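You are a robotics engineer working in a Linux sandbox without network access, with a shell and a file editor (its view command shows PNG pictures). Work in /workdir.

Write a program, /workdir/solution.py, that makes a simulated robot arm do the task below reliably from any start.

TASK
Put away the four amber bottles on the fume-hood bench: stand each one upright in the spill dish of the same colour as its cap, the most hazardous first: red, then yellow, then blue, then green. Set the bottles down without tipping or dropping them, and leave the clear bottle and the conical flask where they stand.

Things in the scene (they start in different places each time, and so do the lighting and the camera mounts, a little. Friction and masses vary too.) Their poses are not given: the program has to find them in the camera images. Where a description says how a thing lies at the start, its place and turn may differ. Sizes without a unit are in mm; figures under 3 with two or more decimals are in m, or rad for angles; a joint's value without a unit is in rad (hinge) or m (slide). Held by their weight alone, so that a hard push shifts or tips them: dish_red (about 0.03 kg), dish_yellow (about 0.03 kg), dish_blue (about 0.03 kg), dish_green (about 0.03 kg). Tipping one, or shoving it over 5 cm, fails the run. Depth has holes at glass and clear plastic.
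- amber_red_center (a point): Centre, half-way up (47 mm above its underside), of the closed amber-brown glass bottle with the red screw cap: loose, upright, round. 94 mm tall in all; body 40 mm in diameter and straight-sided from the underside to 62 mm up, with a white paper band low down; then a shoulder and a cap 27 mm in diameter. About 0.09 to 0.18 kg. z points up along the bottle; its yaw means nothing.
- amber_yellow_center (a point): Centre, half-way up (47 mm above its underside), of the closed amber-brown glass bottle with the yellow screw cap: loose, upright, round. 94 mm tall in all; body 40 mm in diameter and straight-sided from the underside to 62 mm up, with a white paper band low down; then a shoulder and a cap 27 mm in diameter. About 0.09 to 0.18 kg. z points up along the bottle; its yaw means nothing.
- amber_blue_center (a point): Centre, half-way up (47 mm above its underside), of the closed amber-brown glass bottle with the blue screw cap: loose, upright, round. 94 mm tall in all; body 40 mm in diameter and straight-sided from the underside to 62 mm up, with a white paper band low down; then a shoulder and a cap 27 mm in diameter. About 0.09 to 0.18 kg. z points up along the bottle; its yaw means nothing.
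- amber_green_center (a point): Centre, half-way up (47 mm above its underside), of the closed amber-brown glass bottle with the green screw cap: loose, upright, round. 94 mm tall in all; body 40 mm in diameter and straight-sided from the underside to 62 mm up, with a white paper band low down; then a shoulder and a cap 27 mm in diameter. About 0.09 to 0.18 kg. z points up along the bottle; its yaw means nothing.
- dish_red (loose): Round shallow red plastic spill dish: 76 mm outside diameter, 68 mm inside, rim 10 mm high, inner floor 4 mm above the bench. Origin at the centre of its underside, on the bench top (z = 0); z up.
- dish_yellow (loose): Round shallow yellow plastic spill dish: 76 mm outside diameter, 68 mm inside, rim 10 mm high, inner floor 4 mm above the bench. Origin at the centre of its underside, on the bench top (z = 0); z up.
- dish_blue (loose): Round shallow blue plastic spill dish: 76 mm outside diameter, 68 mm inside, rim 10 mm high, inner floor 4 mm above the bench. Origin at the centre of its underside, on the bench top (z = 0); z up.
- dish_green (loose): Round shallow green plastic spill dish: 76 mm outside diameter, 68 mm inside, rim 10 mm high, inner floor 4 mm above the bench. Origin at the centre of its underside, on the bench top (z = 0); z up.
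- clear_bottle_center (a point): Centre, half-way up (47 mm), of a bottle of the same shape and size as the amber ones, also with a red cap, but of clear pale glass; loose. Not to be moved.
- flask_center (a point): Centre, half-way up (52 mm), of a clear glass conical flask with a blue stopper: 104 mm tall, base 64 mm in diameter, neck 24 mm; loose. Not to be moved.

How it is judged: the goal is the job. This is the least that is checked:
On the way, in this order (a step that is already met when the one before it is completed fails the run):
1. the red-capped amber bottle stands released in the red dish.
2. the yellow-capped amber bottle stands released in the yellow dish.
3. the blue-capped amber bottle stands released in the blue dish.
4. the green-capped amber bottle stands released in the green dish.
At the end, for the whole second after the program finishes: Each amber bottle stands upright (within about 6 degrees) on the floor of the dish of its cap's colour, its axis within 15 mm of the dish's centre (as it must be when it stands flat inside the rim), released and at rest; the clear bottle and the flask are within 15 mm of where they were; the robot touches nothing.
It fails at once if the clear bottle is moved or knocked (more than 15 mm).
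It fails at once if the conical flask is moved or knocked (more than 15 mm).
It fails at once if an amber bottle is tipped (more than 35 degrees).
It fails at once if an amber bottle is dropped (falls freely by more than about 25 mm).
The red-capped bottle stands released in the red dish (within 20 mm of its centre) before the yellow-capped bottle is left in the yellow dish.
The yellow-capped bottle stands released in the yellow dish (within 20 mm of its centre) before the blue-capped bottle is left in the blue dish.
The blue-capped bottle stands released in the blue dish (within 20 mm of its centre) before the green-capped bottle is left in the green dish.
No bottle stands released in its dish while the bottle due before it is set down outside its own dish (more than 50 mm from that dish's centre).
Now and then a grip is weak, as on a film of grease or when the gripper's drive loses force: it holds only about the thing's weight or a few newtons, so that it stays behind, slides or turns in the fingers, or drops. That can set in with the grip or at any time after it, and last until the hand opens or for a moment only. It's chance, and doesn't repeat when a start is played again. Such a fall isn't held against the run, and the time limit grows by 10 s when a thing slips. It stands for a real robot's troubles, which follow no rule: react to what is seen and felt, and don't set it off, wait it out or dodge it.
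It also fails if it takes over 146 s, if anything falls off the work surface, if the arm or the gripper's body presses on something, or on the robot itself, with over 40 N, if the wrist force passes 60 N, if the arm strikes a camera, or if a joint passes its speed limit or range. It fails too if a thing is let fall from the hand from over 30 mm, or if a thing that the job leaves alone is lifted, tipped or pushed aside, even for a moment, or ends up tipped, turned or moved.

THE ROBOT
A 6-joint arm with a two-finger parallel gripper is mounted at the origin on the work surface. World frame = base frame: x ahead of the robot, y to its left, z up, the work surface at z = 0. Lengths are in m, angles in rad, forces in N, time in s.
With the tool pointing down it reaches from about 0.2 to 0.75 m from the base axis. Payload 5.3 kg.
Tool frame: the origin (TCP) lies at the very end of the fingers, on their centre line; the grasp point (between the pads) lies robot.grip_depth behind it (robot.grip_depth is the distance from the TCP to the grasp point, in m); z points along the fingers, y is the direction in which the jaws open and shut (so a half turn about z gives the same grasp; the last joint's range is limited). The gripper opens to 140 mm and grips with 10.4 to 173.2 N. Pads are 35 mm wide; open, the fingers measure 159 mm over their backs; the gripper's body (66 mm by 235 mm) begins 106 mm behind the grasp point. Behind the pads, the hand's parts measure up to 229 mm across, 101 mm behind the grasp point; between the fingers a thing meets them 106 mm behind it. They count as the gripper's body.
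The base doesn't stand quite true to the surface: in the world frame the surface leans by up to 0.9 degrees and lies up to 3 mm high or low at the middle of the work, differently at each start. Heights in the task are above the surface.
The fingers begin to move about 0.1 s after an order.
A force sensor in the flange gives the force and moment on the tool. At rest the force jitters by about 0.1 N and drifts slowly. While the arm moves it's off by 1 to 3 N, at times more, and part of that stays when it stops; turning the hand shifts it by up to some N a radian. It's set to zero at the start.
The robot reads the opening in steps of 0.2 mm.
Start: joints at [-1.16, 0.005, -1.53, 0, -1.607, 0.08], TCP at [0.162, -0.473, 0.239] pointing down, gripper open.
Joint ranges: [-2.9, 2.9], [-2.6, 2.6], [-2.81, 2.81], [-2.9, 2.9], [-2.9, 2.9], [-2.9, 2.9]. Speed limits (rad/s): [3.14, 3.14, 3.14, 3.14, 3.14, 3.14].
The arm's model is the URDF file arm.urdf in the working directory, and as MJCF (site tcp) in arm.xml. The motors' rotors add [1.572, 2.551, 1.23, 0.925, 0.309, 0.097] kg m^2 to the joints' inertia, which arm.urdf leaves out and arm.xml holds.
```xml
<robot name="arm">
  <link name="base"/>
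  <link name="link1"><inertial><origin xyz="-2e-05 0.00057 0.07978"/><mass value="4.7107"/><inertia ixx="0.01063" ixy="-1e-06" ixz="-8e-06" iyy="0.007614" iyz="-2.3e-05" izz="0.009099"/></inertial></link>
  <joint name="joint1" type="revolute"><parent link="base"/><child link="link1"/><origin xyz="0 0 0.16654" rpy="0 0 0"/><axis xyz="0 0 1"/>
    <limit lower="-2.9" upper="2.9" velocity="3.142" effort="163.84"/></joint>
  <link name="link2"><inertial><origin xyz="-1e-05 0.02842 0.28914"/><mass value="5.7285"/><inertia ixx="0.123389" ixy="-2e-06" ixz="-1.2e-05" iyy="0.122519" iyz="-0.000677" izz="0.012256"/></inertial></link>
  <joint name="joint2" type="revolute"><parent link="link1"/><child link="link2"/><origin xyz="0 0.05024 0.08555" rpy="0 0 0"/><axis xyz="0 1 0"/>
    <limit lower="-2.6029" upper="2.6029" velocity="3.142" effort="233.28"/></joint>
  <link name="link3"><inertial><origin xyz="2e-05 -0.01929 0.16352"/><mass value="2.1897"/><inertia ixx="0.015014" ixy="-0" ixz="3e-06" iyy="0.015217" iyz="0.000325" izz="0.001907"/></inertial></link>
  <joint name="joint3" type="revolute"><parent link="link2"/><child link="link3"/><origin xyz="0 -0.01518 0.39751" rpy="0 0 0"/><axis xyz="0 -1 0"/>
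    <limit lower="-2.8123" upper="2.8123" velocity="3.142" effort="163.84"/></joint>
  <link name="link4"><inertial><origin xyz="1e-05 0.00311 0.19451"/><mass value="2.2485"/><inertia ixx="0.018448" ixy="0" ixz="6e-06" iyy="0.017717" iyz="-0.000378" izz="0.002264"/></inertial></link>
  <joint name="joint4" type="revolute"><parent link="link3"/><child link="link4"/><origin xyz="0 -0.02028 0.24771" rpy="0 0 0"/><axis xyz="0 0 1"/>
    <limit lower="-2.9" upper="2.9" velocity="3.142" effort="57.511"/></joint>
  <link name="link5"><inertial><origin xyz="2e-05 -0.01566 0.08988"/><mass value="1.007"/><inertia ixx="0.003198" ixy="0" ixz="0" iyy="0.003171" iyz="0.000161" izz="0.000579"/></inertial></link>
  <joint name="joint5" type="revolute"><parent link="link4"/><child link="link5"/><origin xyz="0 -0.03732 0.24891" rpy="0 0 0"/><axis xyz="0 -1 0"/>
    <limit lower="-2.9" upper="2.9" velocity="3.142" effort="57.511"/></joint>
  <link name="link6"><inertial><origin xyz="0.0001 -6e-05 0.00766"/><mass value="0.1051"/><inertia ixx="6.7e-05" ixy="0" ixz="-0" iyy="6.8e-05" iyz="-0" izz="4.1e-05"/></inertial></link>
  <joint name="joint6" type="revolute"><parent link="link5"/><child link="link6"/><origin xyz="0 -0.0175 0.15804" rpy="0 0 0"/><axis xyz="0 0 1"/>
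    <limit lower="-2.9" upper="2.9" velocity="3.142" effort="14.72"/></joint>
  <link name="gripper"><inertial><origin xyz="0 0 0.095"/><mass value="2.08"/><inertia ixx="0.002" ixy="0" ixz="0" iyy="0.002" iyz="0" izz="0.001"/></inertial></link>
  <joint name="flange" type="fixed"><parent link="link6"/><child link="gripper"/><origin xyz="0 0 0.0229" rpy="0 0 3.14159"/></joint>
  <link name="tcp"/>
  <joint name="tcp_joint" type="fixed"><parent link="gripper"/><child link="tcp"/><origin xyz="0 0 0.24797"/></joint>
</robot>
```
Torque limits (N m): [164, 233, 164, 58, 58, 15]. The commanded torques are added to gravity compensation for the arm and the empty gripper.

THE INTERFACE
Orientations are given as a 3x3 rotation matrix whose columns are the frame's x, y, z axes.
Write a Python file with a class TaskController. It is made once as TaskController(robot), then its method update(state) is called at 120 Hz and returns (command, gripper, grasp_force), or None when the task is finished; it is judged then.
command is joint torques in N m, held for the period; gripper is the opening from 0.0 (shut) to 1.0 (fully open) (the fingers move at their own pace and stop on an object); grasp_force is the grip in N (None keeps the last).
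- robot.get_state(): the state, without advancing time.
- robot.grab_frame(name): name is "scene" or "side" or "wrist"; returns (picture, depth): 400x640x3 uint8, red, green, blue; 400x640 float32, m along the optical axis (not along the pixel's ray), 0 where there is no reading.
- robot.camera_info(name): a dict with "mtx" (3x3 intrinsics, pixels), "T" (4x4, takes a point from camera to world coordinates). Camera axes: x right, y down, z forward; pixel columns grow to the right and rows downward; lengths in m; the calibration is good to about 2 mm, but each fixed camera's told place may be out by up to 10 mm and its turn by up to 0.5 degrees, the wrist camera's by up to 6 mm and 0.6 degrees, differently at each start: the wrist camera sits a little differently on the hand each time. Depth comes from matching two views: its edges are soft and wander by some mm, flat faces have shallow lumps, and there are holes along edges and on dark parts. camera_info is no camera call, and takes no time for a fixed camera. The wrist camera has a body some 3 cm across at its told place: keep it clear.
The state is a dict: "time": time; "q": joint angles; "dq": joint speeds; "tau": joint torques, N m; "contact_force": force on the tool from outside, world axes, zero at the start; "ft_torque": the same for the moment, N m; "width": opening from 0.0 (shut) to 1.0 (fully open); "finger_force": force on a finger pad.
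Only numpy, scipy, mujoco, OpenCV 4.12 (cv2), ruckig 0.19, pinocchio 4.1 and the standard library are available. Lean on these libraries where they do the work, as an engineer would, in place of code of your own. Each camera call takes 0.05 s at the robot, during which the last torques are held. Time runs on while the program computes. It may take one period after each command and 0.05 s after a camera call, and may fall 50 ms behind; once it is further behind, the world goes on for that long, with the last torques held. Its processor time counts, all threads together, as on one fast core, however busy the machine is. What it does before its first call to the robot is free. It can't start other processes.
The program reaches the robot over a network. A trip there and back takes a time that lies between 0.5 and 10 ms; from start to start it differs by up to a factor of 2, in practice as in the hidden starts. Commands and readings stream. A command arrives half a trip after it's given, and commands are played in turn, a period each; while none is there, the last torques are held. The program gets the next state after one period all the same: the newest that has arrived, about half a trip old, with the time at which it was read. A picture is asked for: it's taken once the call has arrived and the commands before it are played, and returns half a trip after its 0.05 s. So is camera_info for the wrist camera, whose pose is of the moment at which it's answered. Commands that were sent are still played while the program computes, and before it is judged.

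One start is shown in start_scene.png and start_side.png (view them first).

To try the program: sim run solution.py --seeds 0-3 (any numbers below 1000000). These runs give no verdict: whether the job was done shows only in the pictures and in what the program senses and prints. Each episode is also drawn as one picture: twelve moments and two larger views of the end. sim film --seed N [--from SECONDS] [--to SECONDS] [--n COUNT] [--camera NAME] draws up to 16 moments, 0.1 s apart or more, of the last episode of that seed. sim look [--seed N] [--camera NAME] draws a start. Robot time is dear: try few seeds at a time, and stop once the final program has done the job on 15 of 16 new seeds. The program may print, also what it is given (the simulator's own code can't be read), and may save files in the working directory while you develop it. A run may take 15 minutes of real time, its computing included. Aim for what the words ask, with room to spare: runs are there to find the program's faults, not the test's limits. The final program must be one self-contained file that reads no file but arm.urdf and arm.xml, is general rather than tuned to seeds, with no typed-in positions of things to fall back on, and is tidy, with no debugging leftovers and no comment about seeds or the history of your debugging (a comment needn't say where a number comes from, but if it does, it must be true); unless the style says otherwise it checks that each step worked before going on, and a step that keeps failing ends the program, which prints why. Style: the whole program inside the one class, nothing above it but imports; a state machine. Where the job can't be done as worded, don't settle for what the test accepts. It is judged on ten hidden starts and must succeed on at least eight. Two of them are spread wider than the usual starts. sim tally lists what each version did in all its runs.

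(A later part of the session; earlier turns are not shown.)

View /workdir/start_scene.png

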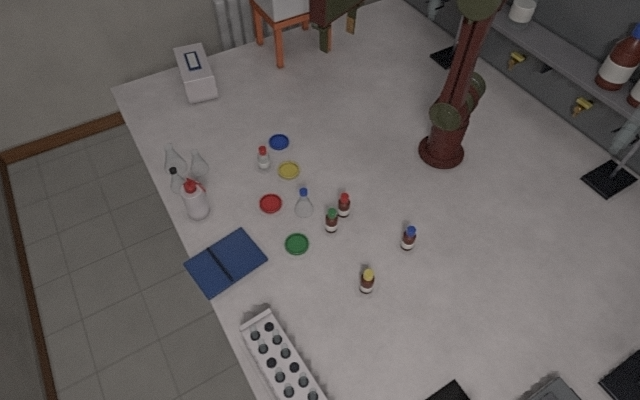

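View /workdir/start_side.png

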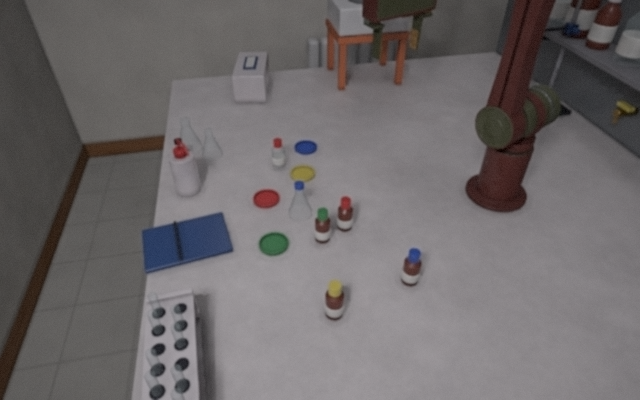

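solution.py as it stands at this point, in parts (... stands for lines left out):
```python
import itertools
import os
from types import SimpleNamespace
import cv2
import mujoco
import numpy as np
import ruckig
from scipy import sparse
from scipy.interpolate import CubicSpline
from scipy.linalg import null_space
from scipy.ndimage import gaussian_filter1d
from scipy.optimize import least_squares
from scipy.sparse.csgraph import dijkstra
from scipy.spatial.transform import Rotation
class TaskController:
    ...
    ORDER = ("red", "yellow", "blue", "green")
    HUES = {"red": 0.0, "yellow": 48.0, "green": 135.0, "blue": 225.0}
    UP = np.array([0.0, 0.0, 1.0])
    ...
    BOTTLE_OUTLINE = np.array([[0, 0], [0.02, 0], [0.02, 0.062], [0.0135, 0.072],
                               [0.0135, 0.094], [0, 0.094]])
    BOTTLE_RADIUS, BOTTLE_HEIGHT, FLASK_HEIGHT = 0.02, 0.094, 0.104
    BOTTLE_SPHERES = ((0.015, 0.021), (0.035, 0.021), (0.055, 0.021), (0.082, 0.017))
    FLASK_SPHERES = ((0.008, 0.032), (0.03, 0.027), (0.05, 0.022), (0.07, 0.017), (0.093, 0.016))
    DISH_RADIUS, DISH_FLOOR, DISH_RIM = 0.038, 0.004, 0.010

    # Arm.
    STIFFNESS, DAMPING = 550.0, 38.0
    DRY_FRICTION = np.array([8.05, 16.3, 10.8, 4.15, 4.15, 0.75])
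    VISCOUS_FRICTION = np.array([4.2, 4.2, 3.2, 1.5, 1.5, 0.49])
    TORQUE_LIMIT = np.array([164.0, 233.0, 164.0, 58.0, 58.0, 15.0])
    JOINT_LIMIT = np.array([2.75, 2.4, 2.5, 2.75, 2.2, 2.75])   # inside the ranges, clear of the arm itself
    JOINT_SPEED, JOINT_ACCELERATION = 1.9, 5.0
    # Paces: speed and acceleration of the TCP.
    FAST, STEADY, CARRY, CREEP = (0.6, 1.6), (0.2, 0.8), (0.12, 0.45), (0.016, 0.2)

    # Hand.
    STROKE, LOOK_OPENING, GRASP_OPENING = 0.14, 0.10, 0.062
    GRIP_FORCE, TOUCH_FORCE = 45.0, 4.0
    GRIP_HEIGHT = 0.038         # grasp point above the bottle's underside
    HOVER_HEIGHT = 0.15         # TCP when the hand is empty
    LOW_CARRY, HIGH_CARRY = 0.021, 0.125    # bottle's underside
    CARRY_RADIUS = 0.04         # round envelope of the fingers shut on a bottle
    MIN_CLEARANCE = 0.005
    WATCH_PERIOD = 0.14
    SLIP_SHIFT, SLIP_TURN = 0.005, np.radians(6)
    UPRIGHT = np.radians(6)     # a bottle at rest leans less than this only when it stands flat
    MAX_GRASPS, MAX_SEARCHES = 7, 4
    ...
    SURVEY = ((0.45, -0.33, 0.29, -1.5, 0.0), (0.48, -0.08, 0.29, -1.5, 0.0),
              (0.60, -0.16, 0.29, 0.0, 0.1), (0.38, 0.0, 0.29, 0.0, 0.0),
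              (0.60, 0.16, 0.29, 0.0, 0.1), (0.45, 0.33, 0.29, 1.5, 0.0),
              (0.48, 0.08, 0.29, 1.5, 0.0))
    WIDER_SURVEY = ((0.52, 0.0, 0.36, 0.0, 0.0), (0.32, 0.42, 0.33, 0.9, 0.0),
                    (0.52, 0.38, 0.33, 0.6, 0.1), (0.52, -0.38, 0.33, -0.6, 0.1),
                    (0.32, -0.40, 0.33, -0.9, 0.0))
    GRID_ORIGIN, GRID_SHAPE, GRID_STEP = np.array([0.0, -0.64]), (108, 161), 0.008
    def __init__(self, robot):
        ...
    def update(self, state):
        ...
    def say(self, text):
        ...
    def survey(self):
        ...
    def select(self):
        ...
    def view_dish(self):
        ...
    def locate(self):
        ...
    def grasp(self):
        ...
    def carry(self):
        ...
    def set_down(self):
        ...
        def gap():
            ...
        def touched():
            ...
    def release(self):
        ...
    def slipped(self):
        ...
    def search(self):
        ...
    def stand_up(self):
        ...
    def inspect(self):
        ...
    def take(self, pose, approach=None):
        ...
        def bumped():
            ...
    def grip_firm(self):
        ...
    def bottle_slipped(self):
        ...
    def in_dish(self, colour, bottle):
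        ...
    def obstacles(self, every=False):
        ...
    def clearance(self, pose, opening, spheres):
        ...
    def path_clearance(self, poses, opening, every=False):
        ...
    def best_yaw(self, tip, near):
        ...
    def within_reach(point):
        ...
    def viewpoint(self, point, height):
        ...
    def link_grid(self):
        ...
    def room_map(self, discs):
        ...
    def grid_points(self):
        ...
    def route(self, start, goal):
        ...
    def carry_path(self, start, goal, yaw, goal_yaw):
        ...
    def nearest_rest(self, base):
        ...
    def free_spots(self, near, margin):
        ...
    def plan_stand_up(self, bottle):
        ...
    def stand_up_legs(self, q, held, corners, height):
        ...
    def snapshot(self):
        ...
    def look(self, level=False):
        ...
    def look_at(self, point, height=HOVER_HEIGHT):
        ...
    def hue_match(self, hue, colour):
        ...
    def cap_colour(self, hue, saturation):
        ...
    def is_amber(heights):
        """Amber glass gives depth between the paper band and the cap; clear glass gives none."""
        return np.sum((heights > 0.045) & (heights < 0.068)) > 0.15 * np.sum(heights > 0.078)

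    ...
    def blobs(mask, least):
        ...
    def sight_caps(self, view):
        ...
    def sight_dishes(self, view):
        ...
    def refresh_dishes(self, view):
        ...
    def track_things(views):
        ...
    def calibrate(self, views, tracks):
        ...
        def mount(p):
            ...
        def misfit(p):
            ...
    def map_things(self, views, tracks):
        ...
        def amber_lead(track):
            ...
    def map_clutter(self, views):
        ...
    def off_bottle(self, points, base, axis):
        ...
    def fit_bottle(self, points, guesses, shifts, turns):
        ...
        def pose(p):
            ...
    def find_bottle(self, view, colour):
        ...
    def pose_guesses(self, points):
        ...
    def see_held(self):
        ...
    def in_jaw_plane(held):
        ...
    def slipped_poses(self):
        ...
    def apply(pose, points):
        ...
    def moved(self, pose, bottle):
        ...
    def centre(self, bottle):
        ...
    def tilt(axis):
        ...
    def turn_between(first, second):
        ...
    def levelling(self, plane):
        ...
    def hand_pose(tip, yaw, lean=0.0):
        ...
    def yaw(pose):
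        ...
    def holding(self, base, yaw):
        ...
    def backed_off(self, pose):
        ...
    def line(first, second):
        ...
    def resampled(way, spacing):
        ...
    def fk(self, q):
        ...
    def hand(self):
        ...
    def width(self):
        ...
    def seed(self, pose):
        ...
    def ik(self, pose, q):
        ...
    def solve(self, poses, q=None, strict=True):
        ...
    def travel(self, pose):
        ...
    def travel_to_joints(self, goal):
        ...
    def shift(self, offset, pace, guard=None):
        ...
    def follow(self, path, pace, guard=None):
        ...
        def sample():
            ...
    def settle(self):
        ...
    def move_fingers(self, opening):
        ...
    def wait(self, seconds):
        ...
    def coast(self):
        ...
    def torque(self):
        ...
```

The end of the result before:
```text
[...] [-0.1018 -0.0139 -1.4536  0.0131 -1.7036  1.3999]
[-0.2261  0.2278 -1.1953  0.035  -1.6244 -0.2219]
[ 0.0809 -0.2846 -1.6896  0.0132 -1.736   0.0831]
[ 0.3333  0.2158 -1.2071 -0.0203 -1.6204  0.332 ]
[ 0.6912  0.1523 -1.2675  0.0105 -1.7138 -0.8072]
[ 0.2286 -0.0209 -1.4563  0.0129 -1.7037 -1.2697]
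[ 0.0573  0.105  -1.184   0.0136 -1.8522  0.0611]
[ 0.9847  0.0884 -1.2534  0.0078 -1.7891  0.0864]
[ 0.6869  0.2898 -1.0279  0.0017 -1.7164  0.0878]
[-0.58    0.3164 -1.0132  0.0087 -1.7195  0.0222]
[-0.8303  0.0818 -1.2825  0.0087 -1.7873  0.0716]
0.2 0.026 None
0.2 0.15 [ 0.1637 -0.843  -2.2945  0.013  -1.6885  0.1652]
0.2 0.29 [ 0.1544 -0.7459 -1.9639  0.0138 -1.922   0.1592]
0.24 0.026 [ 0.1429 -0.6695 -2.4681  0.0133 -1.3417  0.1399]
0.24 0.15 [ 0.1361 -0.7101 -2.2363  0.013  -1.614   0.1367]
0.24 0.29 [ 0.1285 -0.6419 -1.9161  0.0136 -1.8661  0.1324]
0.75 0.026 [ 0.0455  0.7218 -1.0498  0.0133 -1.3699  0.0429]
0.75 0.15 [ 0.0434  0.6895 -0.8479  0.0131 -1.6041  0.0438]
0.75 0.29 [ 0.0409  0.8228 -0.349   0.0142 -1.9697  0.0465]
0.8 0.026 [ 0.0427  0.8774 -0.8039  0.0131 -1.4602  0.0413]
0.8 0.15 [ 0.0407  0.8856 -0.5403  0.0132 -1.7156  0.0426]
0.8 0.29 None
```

```bash
cd /workdir; sed -i 's/> 0.15 \* np.sum(heights > 0.078)/> 0.04 * np.sum(heights > 0.078)/; s/\[2.75, 2.4, 2.5, 2.75/[2.75, 2.4, 2.62, 2.75/' solution.py; cat solution.py devtail.py > dev.py; time sim run dev.py --seeds 6-9
```

```text
seed 6: ran (73.44 s, 0.34 s of it while the program computed)
  peaks (forces smoothed over 0.04 s; joint_speed as a share of its limit): {'wrist_N': 9.08, 'joint_speed': 0.61}
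  printed:
    ['dddd-red', 'ddddd-yellow', 'bbbbb-yellow', 'ffff-blue', 'dddd-blue', 'bbbb-green', 'bbbb-red', 'dddd-green', 'c-red', 'bb-blue']
    cal mm [-2.2514  0.6985 -0.1197] deg [0.1637 0.1705 0.2933] bench [ 0.011  -0.0025  0.9999 -0.0118] n [2, 5, 7, 7, 7, 3, 6] glass [(array([0.4638, 0.0213]), 4), (array([0.5979, 0.0342]), 5)]
        dish {'red': array([0.2, 0.5])}
        dish {}
      11.3 find red [0.5231 0.1053 0.0002] d=[-0.3146 -1.1242  0.1601] tilt 0.0 fit 0.99 offdish 431.2
      path z 0.047 n 61 clr 0.044
        dish {'red': array([-0.1,  0.8])}
      23.1 find red [ 0.4031 -0.3075  0.0041] d=[0.3813 1.1973 0.2153] tilt 0.0 fit 1.00 offdish 0.7
    [ 23.1 s] red bottle stands in its dish
        dish {'yellow': array([0.2, 0.9])}
        dish {}
      25.2 find yellow [ 0.5877 -0.0601  0.0002] d=[-0.1898 -0.8862  0.152 ] tilt 0.0 fit 1.00 offdish 235.3
      path z 0.047 n 27 clr 0.050
    [ 29.3 s] the grip on the yellow bottle is slipping
        dish {}
      33.0 find yellow [ 0.599  -0.1394  0.0001] d=[-0.474  -0.9128  0.8301] tilt 0.0 fit 1.00 offdish 155.9
        dish {'yellow': array([0.1, 0.1])}
        dish {}
      34.8 find yellow [ 0.6    -0.1394  0.0002] d=[ 0.9701 -0.02    0.1307] tilt 0.0 fit 1.00 offdish 155.8
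      path z 0.047 n 19 clr 0.067
        dish {'yellow': array([-0.1,  1. ])}
      43.1 find yellow [ 0.5959 -0.2932  0.0042] d=[-0.2848  1.883   0.1774] tilt 0.0 fit 1.00 offdish 0.9
    [ 43.1 s] yellow bottle stands in its dish
        dish {'blue': array([-0.1,  0.7])}
        dish {}
      45.7 find blue [ 0.4125  0.3449 -0.    ] d=[ 1.1815 -1.335  -0.0414] tilt 0.0 fit 0.99 offdish 501.7
      path z 0.047 n 78 clr 0.047
        dish {'blue': array([-0.1,  0.1])}
      58.8 find blue [ 0.6943 -0.0692  0.004 ] d=[-0.7387  0.514   0.5449] tilt 0.0 fit 1.00 offdish 0.8
    [ 58.8 s] blue bottle stands in its dish
        dish {'green': array([-0.2,  0.1])}
        dish {}
      60.7 find green [ 0.5335  0.2276 -0.    ] d=[-0.069  -2.4925 -0.0295] tilt 0.0 fit 1.00 offdish 109.3
      path z 0.047 n 15 clr 0.067
        dish {'green': array([-0.1, -0.6])}
      68.5 find green [0.6408 0.209  0.0042] d=[-0.2512  0.8422  0.6699] tilt 0.0 fit 0.99 offdish 1.4
    [ 68.5 s] green bottle stands in its dish
    [ 72.1 s] all four bottles stand in their dishes
    select@8.4 view_dish@8.5 locate@9.9 grasp@11.3 carry@13.8 set_down@19.7 release@21.0 locate@22.5 select@23.1 view_dish@23.1 locate@24.1 grasp@25.2 carry@27.7 slipped@29.3 set_down@29.6 release@30.9 locate@32.4 view_dish@33.0 locate@33.9 grasp@34.8 carry@37.2 set_down@39.6 release@40.9 locate@42.4 select@43.1 view_dish@43.1 locate@44.1 grasp@45.7 carry@48.0 set_down@55.3 release@56.7 locate@58.1 select@58.8 view_dish@58.8 locate@59.9 grasp@60.7 carry@62.9 set_down@65.0 release@66.3 locate@67.8 select@68.5 inspect@68.5
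    data/r7
seed 7: ran (71.87 s, 0.39 s of it while the program computed)
  peaks (forces smoothed over 0.04 s; joint_speed as a share of its limit): {'wrist_N': 9.38, 'joint_speed': 0.61}
  printed:
    ['ff-blue', 'bbbb-yellow', 'ddddd-yellow', 'bbbb-blue', 'ddd-green', 'bbbb-green', 'dddd-red', 'bbbb-red', 'cc-red', 'ddd-blue']
    cal mm [ 1.807   2.4131 -2.3927] deg [ 0.3421 -0.1544  0.3529] bench [-0.0067 -0.0121  0.9999 -0.0041] n [3, 4, 5, 9, 7, 3, 4] glass [(array([ 0.4384, -0.3034]), 5), (array([0.458 , 0.1368]), 4)]
        dish {'red': array([-0.2,  0.2])}
        dish {}
      10.5 find red [ 0.57    0.2719 -0.0011] d=[ 0.0353 -0.9502 -1.0706] tilt 0.0 fit 1.00 offdish 255.8
      path z 0.047 n 36 clr 0.035
        dish {'red': array([0.5, 0.6])}
      20.4 find red [0.5085 0.0233 0.0029] d=[-0.1117 -0.2278  0.1733] tilt 0.0 fit 0.99 offdish 1.0
    [ 20.4 s] red bottle stands in its dish
        dish {'yellow': array([ 0.1, -0.2])}
        dish {}
      22.6 find yellow [ 0.671  -0.2586 -0.001 ] d=[-0.7173 -0.4739 -1.0241] tilt 0.0 fit 1.00 offdish 151.2
      path z 0.047 n 19 clr 0.044
        dish {'yellow': array([0.2, 0.6])}
      31.1 find yellow [ 0.5362 -0.3272  0.0029] d=[-0.3168  0.6493  0.079 ] tilt 0.0 fit 0.99 offdish 0.6
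    [ 31.1 s] yellow bottle stands in its dish
        dish {'blue': array([0.4, 1.9])}
        dish {}
      34.4 find blue [ 0.5813 -0.1103 -0.0011] d=[-0.1394 -0.7219 -1.1418] tilt 0.0 fit 1.00 offdish 484.3
      path z 0.047 n 56 clr 0.049
        dish {'blue': array([-0.3,  0.3])}
      46.2 find blue [0.5366 0.3725 0.0027] d=[0.1337 0.5949 1.7418] tilt 0.0 fit 1.00 offdish 0.5
    [ 46.2 s] blue bottle stands in its dish
        dish {'green': array([ 0. , -0.2])}
        dish {}
      49.2 find green [ 0.5161  0.2156 -0.0011] d=[-0.726  -0.0751 -1.1224] tilt 0.0 fit 1.00 offdish 380.5
      path z 0.047 n 52 clr 0.044
    [ 51.8 s] the grip on the green bottle is slipping
        dish {}
      54.5 find green [ 0.516   0.2162 -0.0013] d=[-0.8196  0.2686 -2.2203] tilt 0.0 fit 1.00 offdish 381.1
        dish {'green': array([0.1, 0.1])}
        dish {}
      57.1 find green [ 0.5157  0.216  -0.0011] d=[-0.2573 -0.1698  0.1994] tilt 0.0 fit 1.00 offdish 380.7
      path z 0.047 n 52 clr 0.045
        dish {'green': array([-1. , -0.5])}
      68.4 find green [ 0.4588 -0.1604  0.0028] d=[-0.5049  0.1104  0.1661] tilt 0.0 fit 1.00 offdish 0.8
    [ 68.4 s] green bottle stands in its dish
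    [ 70.4 s] all four bottles stand in their dishes
    select@8.5 view_dish@8.5 locate@9.4 grasp@10.5 carry@13.0 set_down@16.9 release@18.3 locate@19.8 select@20.4 view_dish@20.5 locate@21.7 grasp@22.6 carry@25.1 set_down@27.5 release@28.9 locate@30.4 select@31.1 view_dish@31.1 locate@32.9 grasp@34.4 carry@36.9 set_down@42.5 release@44.0 locate@45.5 select@46.2 view_dish@46.2 locate@47.9 grasp@49.2 carry@51.7 slipped@51.8 set_down@52.3 release@52.6 locate@54.1 view_dish@54.5 locate@55.8 grasp@57.1 carry@59.6 set_down@64.8 release@66.2 locate@67.7 select@68.4 inspect@68.4
    data/r6
seed 8: ran (14.07 s, 0.21 s of it while the program computed)
  peaks (forces smoothed over 0.04 s; joint_speed as a share of its limit): {'wrist_N': 3.94, 'joint_speed': 0.61}
  printed:
    ['cc-red', 'fffff-blue', 'ddd-yellow', 'dddd-blue', 'bbbbb-red', 'ddd-red', 'bbbb-green', 'bbbb-yellow', 'bbb-blue', 'ddd-green']
    cal mm [ 2.4488 -3.9113  9.7603] deg [ 0.0854 -0.1809 -0.2425] bench [0.0054 0.0013 1.     0.0099] n [4, 5, 7, 7, 5, 2, 6] glass [(array([ 0.6394, -0.3142]), 4), (array([ 0.5019, -0.2832]), 5)]
        dish {'red': array([0.1, 0.1])}
        dish {}
      10.4 find red [ 0.5403 -0.0331  0.0011] d=[-0.941  -0.4515  1.0921] tilt 0.0 fit 1.00 offdish 153.5
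    [ 12.8 s] giving up: no room for the fingers at the red dish
    select@8.5 view_dish@8.6 locate@9.5 grasp@10.4 carry@12.8
    data/r5
seed 9: ran (60.41 s, 0.42 s of it while the program computed)
  peaks (forces smoothed over 0.04 s; joint_speed as a share of its limit): {'wrist_N': 10.23, 'joint_speed': 0.61}
  printed:
    ['ff-blue', 'bbbb-red', 'bbb-blue', 'cccc-red', 'dddd-blue', 'ddd-green', 'bbb-green', 'ddd-red', 'dddd-yellow', 'bb-yellow']
    cal mm [-2.0673 -2.239   6.8984] deg [-0.3615 -0.0707  0.0607] bench [0.0103 0.0054 0.9999 0.0023] n [2, 4, 8, 5, 8, 2, 3] glass [(array([ 0.6324, -0.2927]), 5), (array([ 0.6184, -0.0407]), 4)]
        dish {'red': array([-0.6, -0.4])}
        dish {}
      11.7 find red [ 0.5518 -0.2884  0.0006] d=[-1.1226  1.1706  0.5706] tilt 0.0 fit 1.00 offdish 632.6
      path z 0.047 n 89 clr 0.037
        dish {'red': array([-0.5, -0.5])}
      25.6 find red [0.6223 0.34   0.0044] d=[-0.0029 -0.2971  0.4154] tilt 0.0 fit 1.00 offdish 0.5
    [ 25.6 s] red bottle stands in its dish
        dish {'yellow': array([-0.5, -0.4])}
        dish {}
      27.3 find yellow [0.4518 0.2292 0.0006] d=[ 0.0988 -0.4808  0.6166] tilt 0.0 fit 1.00 offdish 143.2
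      path z 0.047 n 18 clr 0.067
        dish {'yellow': array([0.6, 0.8])}
      35.3 find yellow [0.493  0.3658 0.0046] d=[ 1.0569 -0.7737 -2.959 ] tilt 0.0 fit 1.00 offdish 1.6
    [ 35.3 s] yellow bottle stands in its dish
        dish {'blue': array([-1. , -0.1])}
        dish {}
      37.7 find blue [ 0.6476 -0.1139  0.0005] d=[-0.9974  0.9825  0.4528] tilt 0.0 fit 1.00 offdish 155.7
      path z 0.047 n 25 clr 0.034
        dish {'blue': array([-0.5,  1.8])}
      46.4 find blue [0.6767 0.0374 0.0044] d=[-0.2686 -1.5872  0.4749] tilt 0.0 fit 1.00 offdish 3.4
    [ 46.4 s] blue bottle stands in its dish
        dish {'green': array([-0.8,  0.1])}
        dish {}
      48.3 find green [ 0.493  -0.0054  0.0004] d=[ 0.2759 -0.7644  0.364 ] tilt 0.0 fit 1.00 offdish 111.9
      path z 0.047 n 15 clr 0.054
        dish {}
      56.3 find green [ 0.4188 -0.0885  0.0046] d=[0.1557 0.5376 0.3103] tilt 0.0 fit 1.00 offdish 0.6
    [ 56.3 s] green bottle stands in its dish
    [ 59.0 s] all four bottles stand in their dishes
    select@8.6 view_dish@8.6 locate@9.9 grasp@11.7 carry@13.9 set_down@22.1 release@23.4 locate@24.9 select@25.6 view_dish@25.6 locate@26.4 grasp@27.3 carry@29.8 set_down@32.1 release@33.2 locate@34.6 select@35.3 view_dish@35.3 locate@36.6 grasp@37.7 carry@40.0 set_down@42.9 release@44.2 locate@45.7 select@46.4 view_dish@46.4 locate@47.5 grasp@48.3 carry@50.8 set_down@52.9 release@54.1 locate@55.6 select@56.3 inspect@56.3
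    data/r8
seed 6 drawn, picture: /workdir/pics/film_10_6.png
seed 7 drawn, picture: /workdir/pics/film_10_7.png
seed 8 drawn, picture: /workdir/pics/film_10_8.png
seed 9 drawn, picture: /workdir/pics/film_10_9.png
4 run

real	2m36.702s
user	0m0.058s
sys	0m0.001s
```

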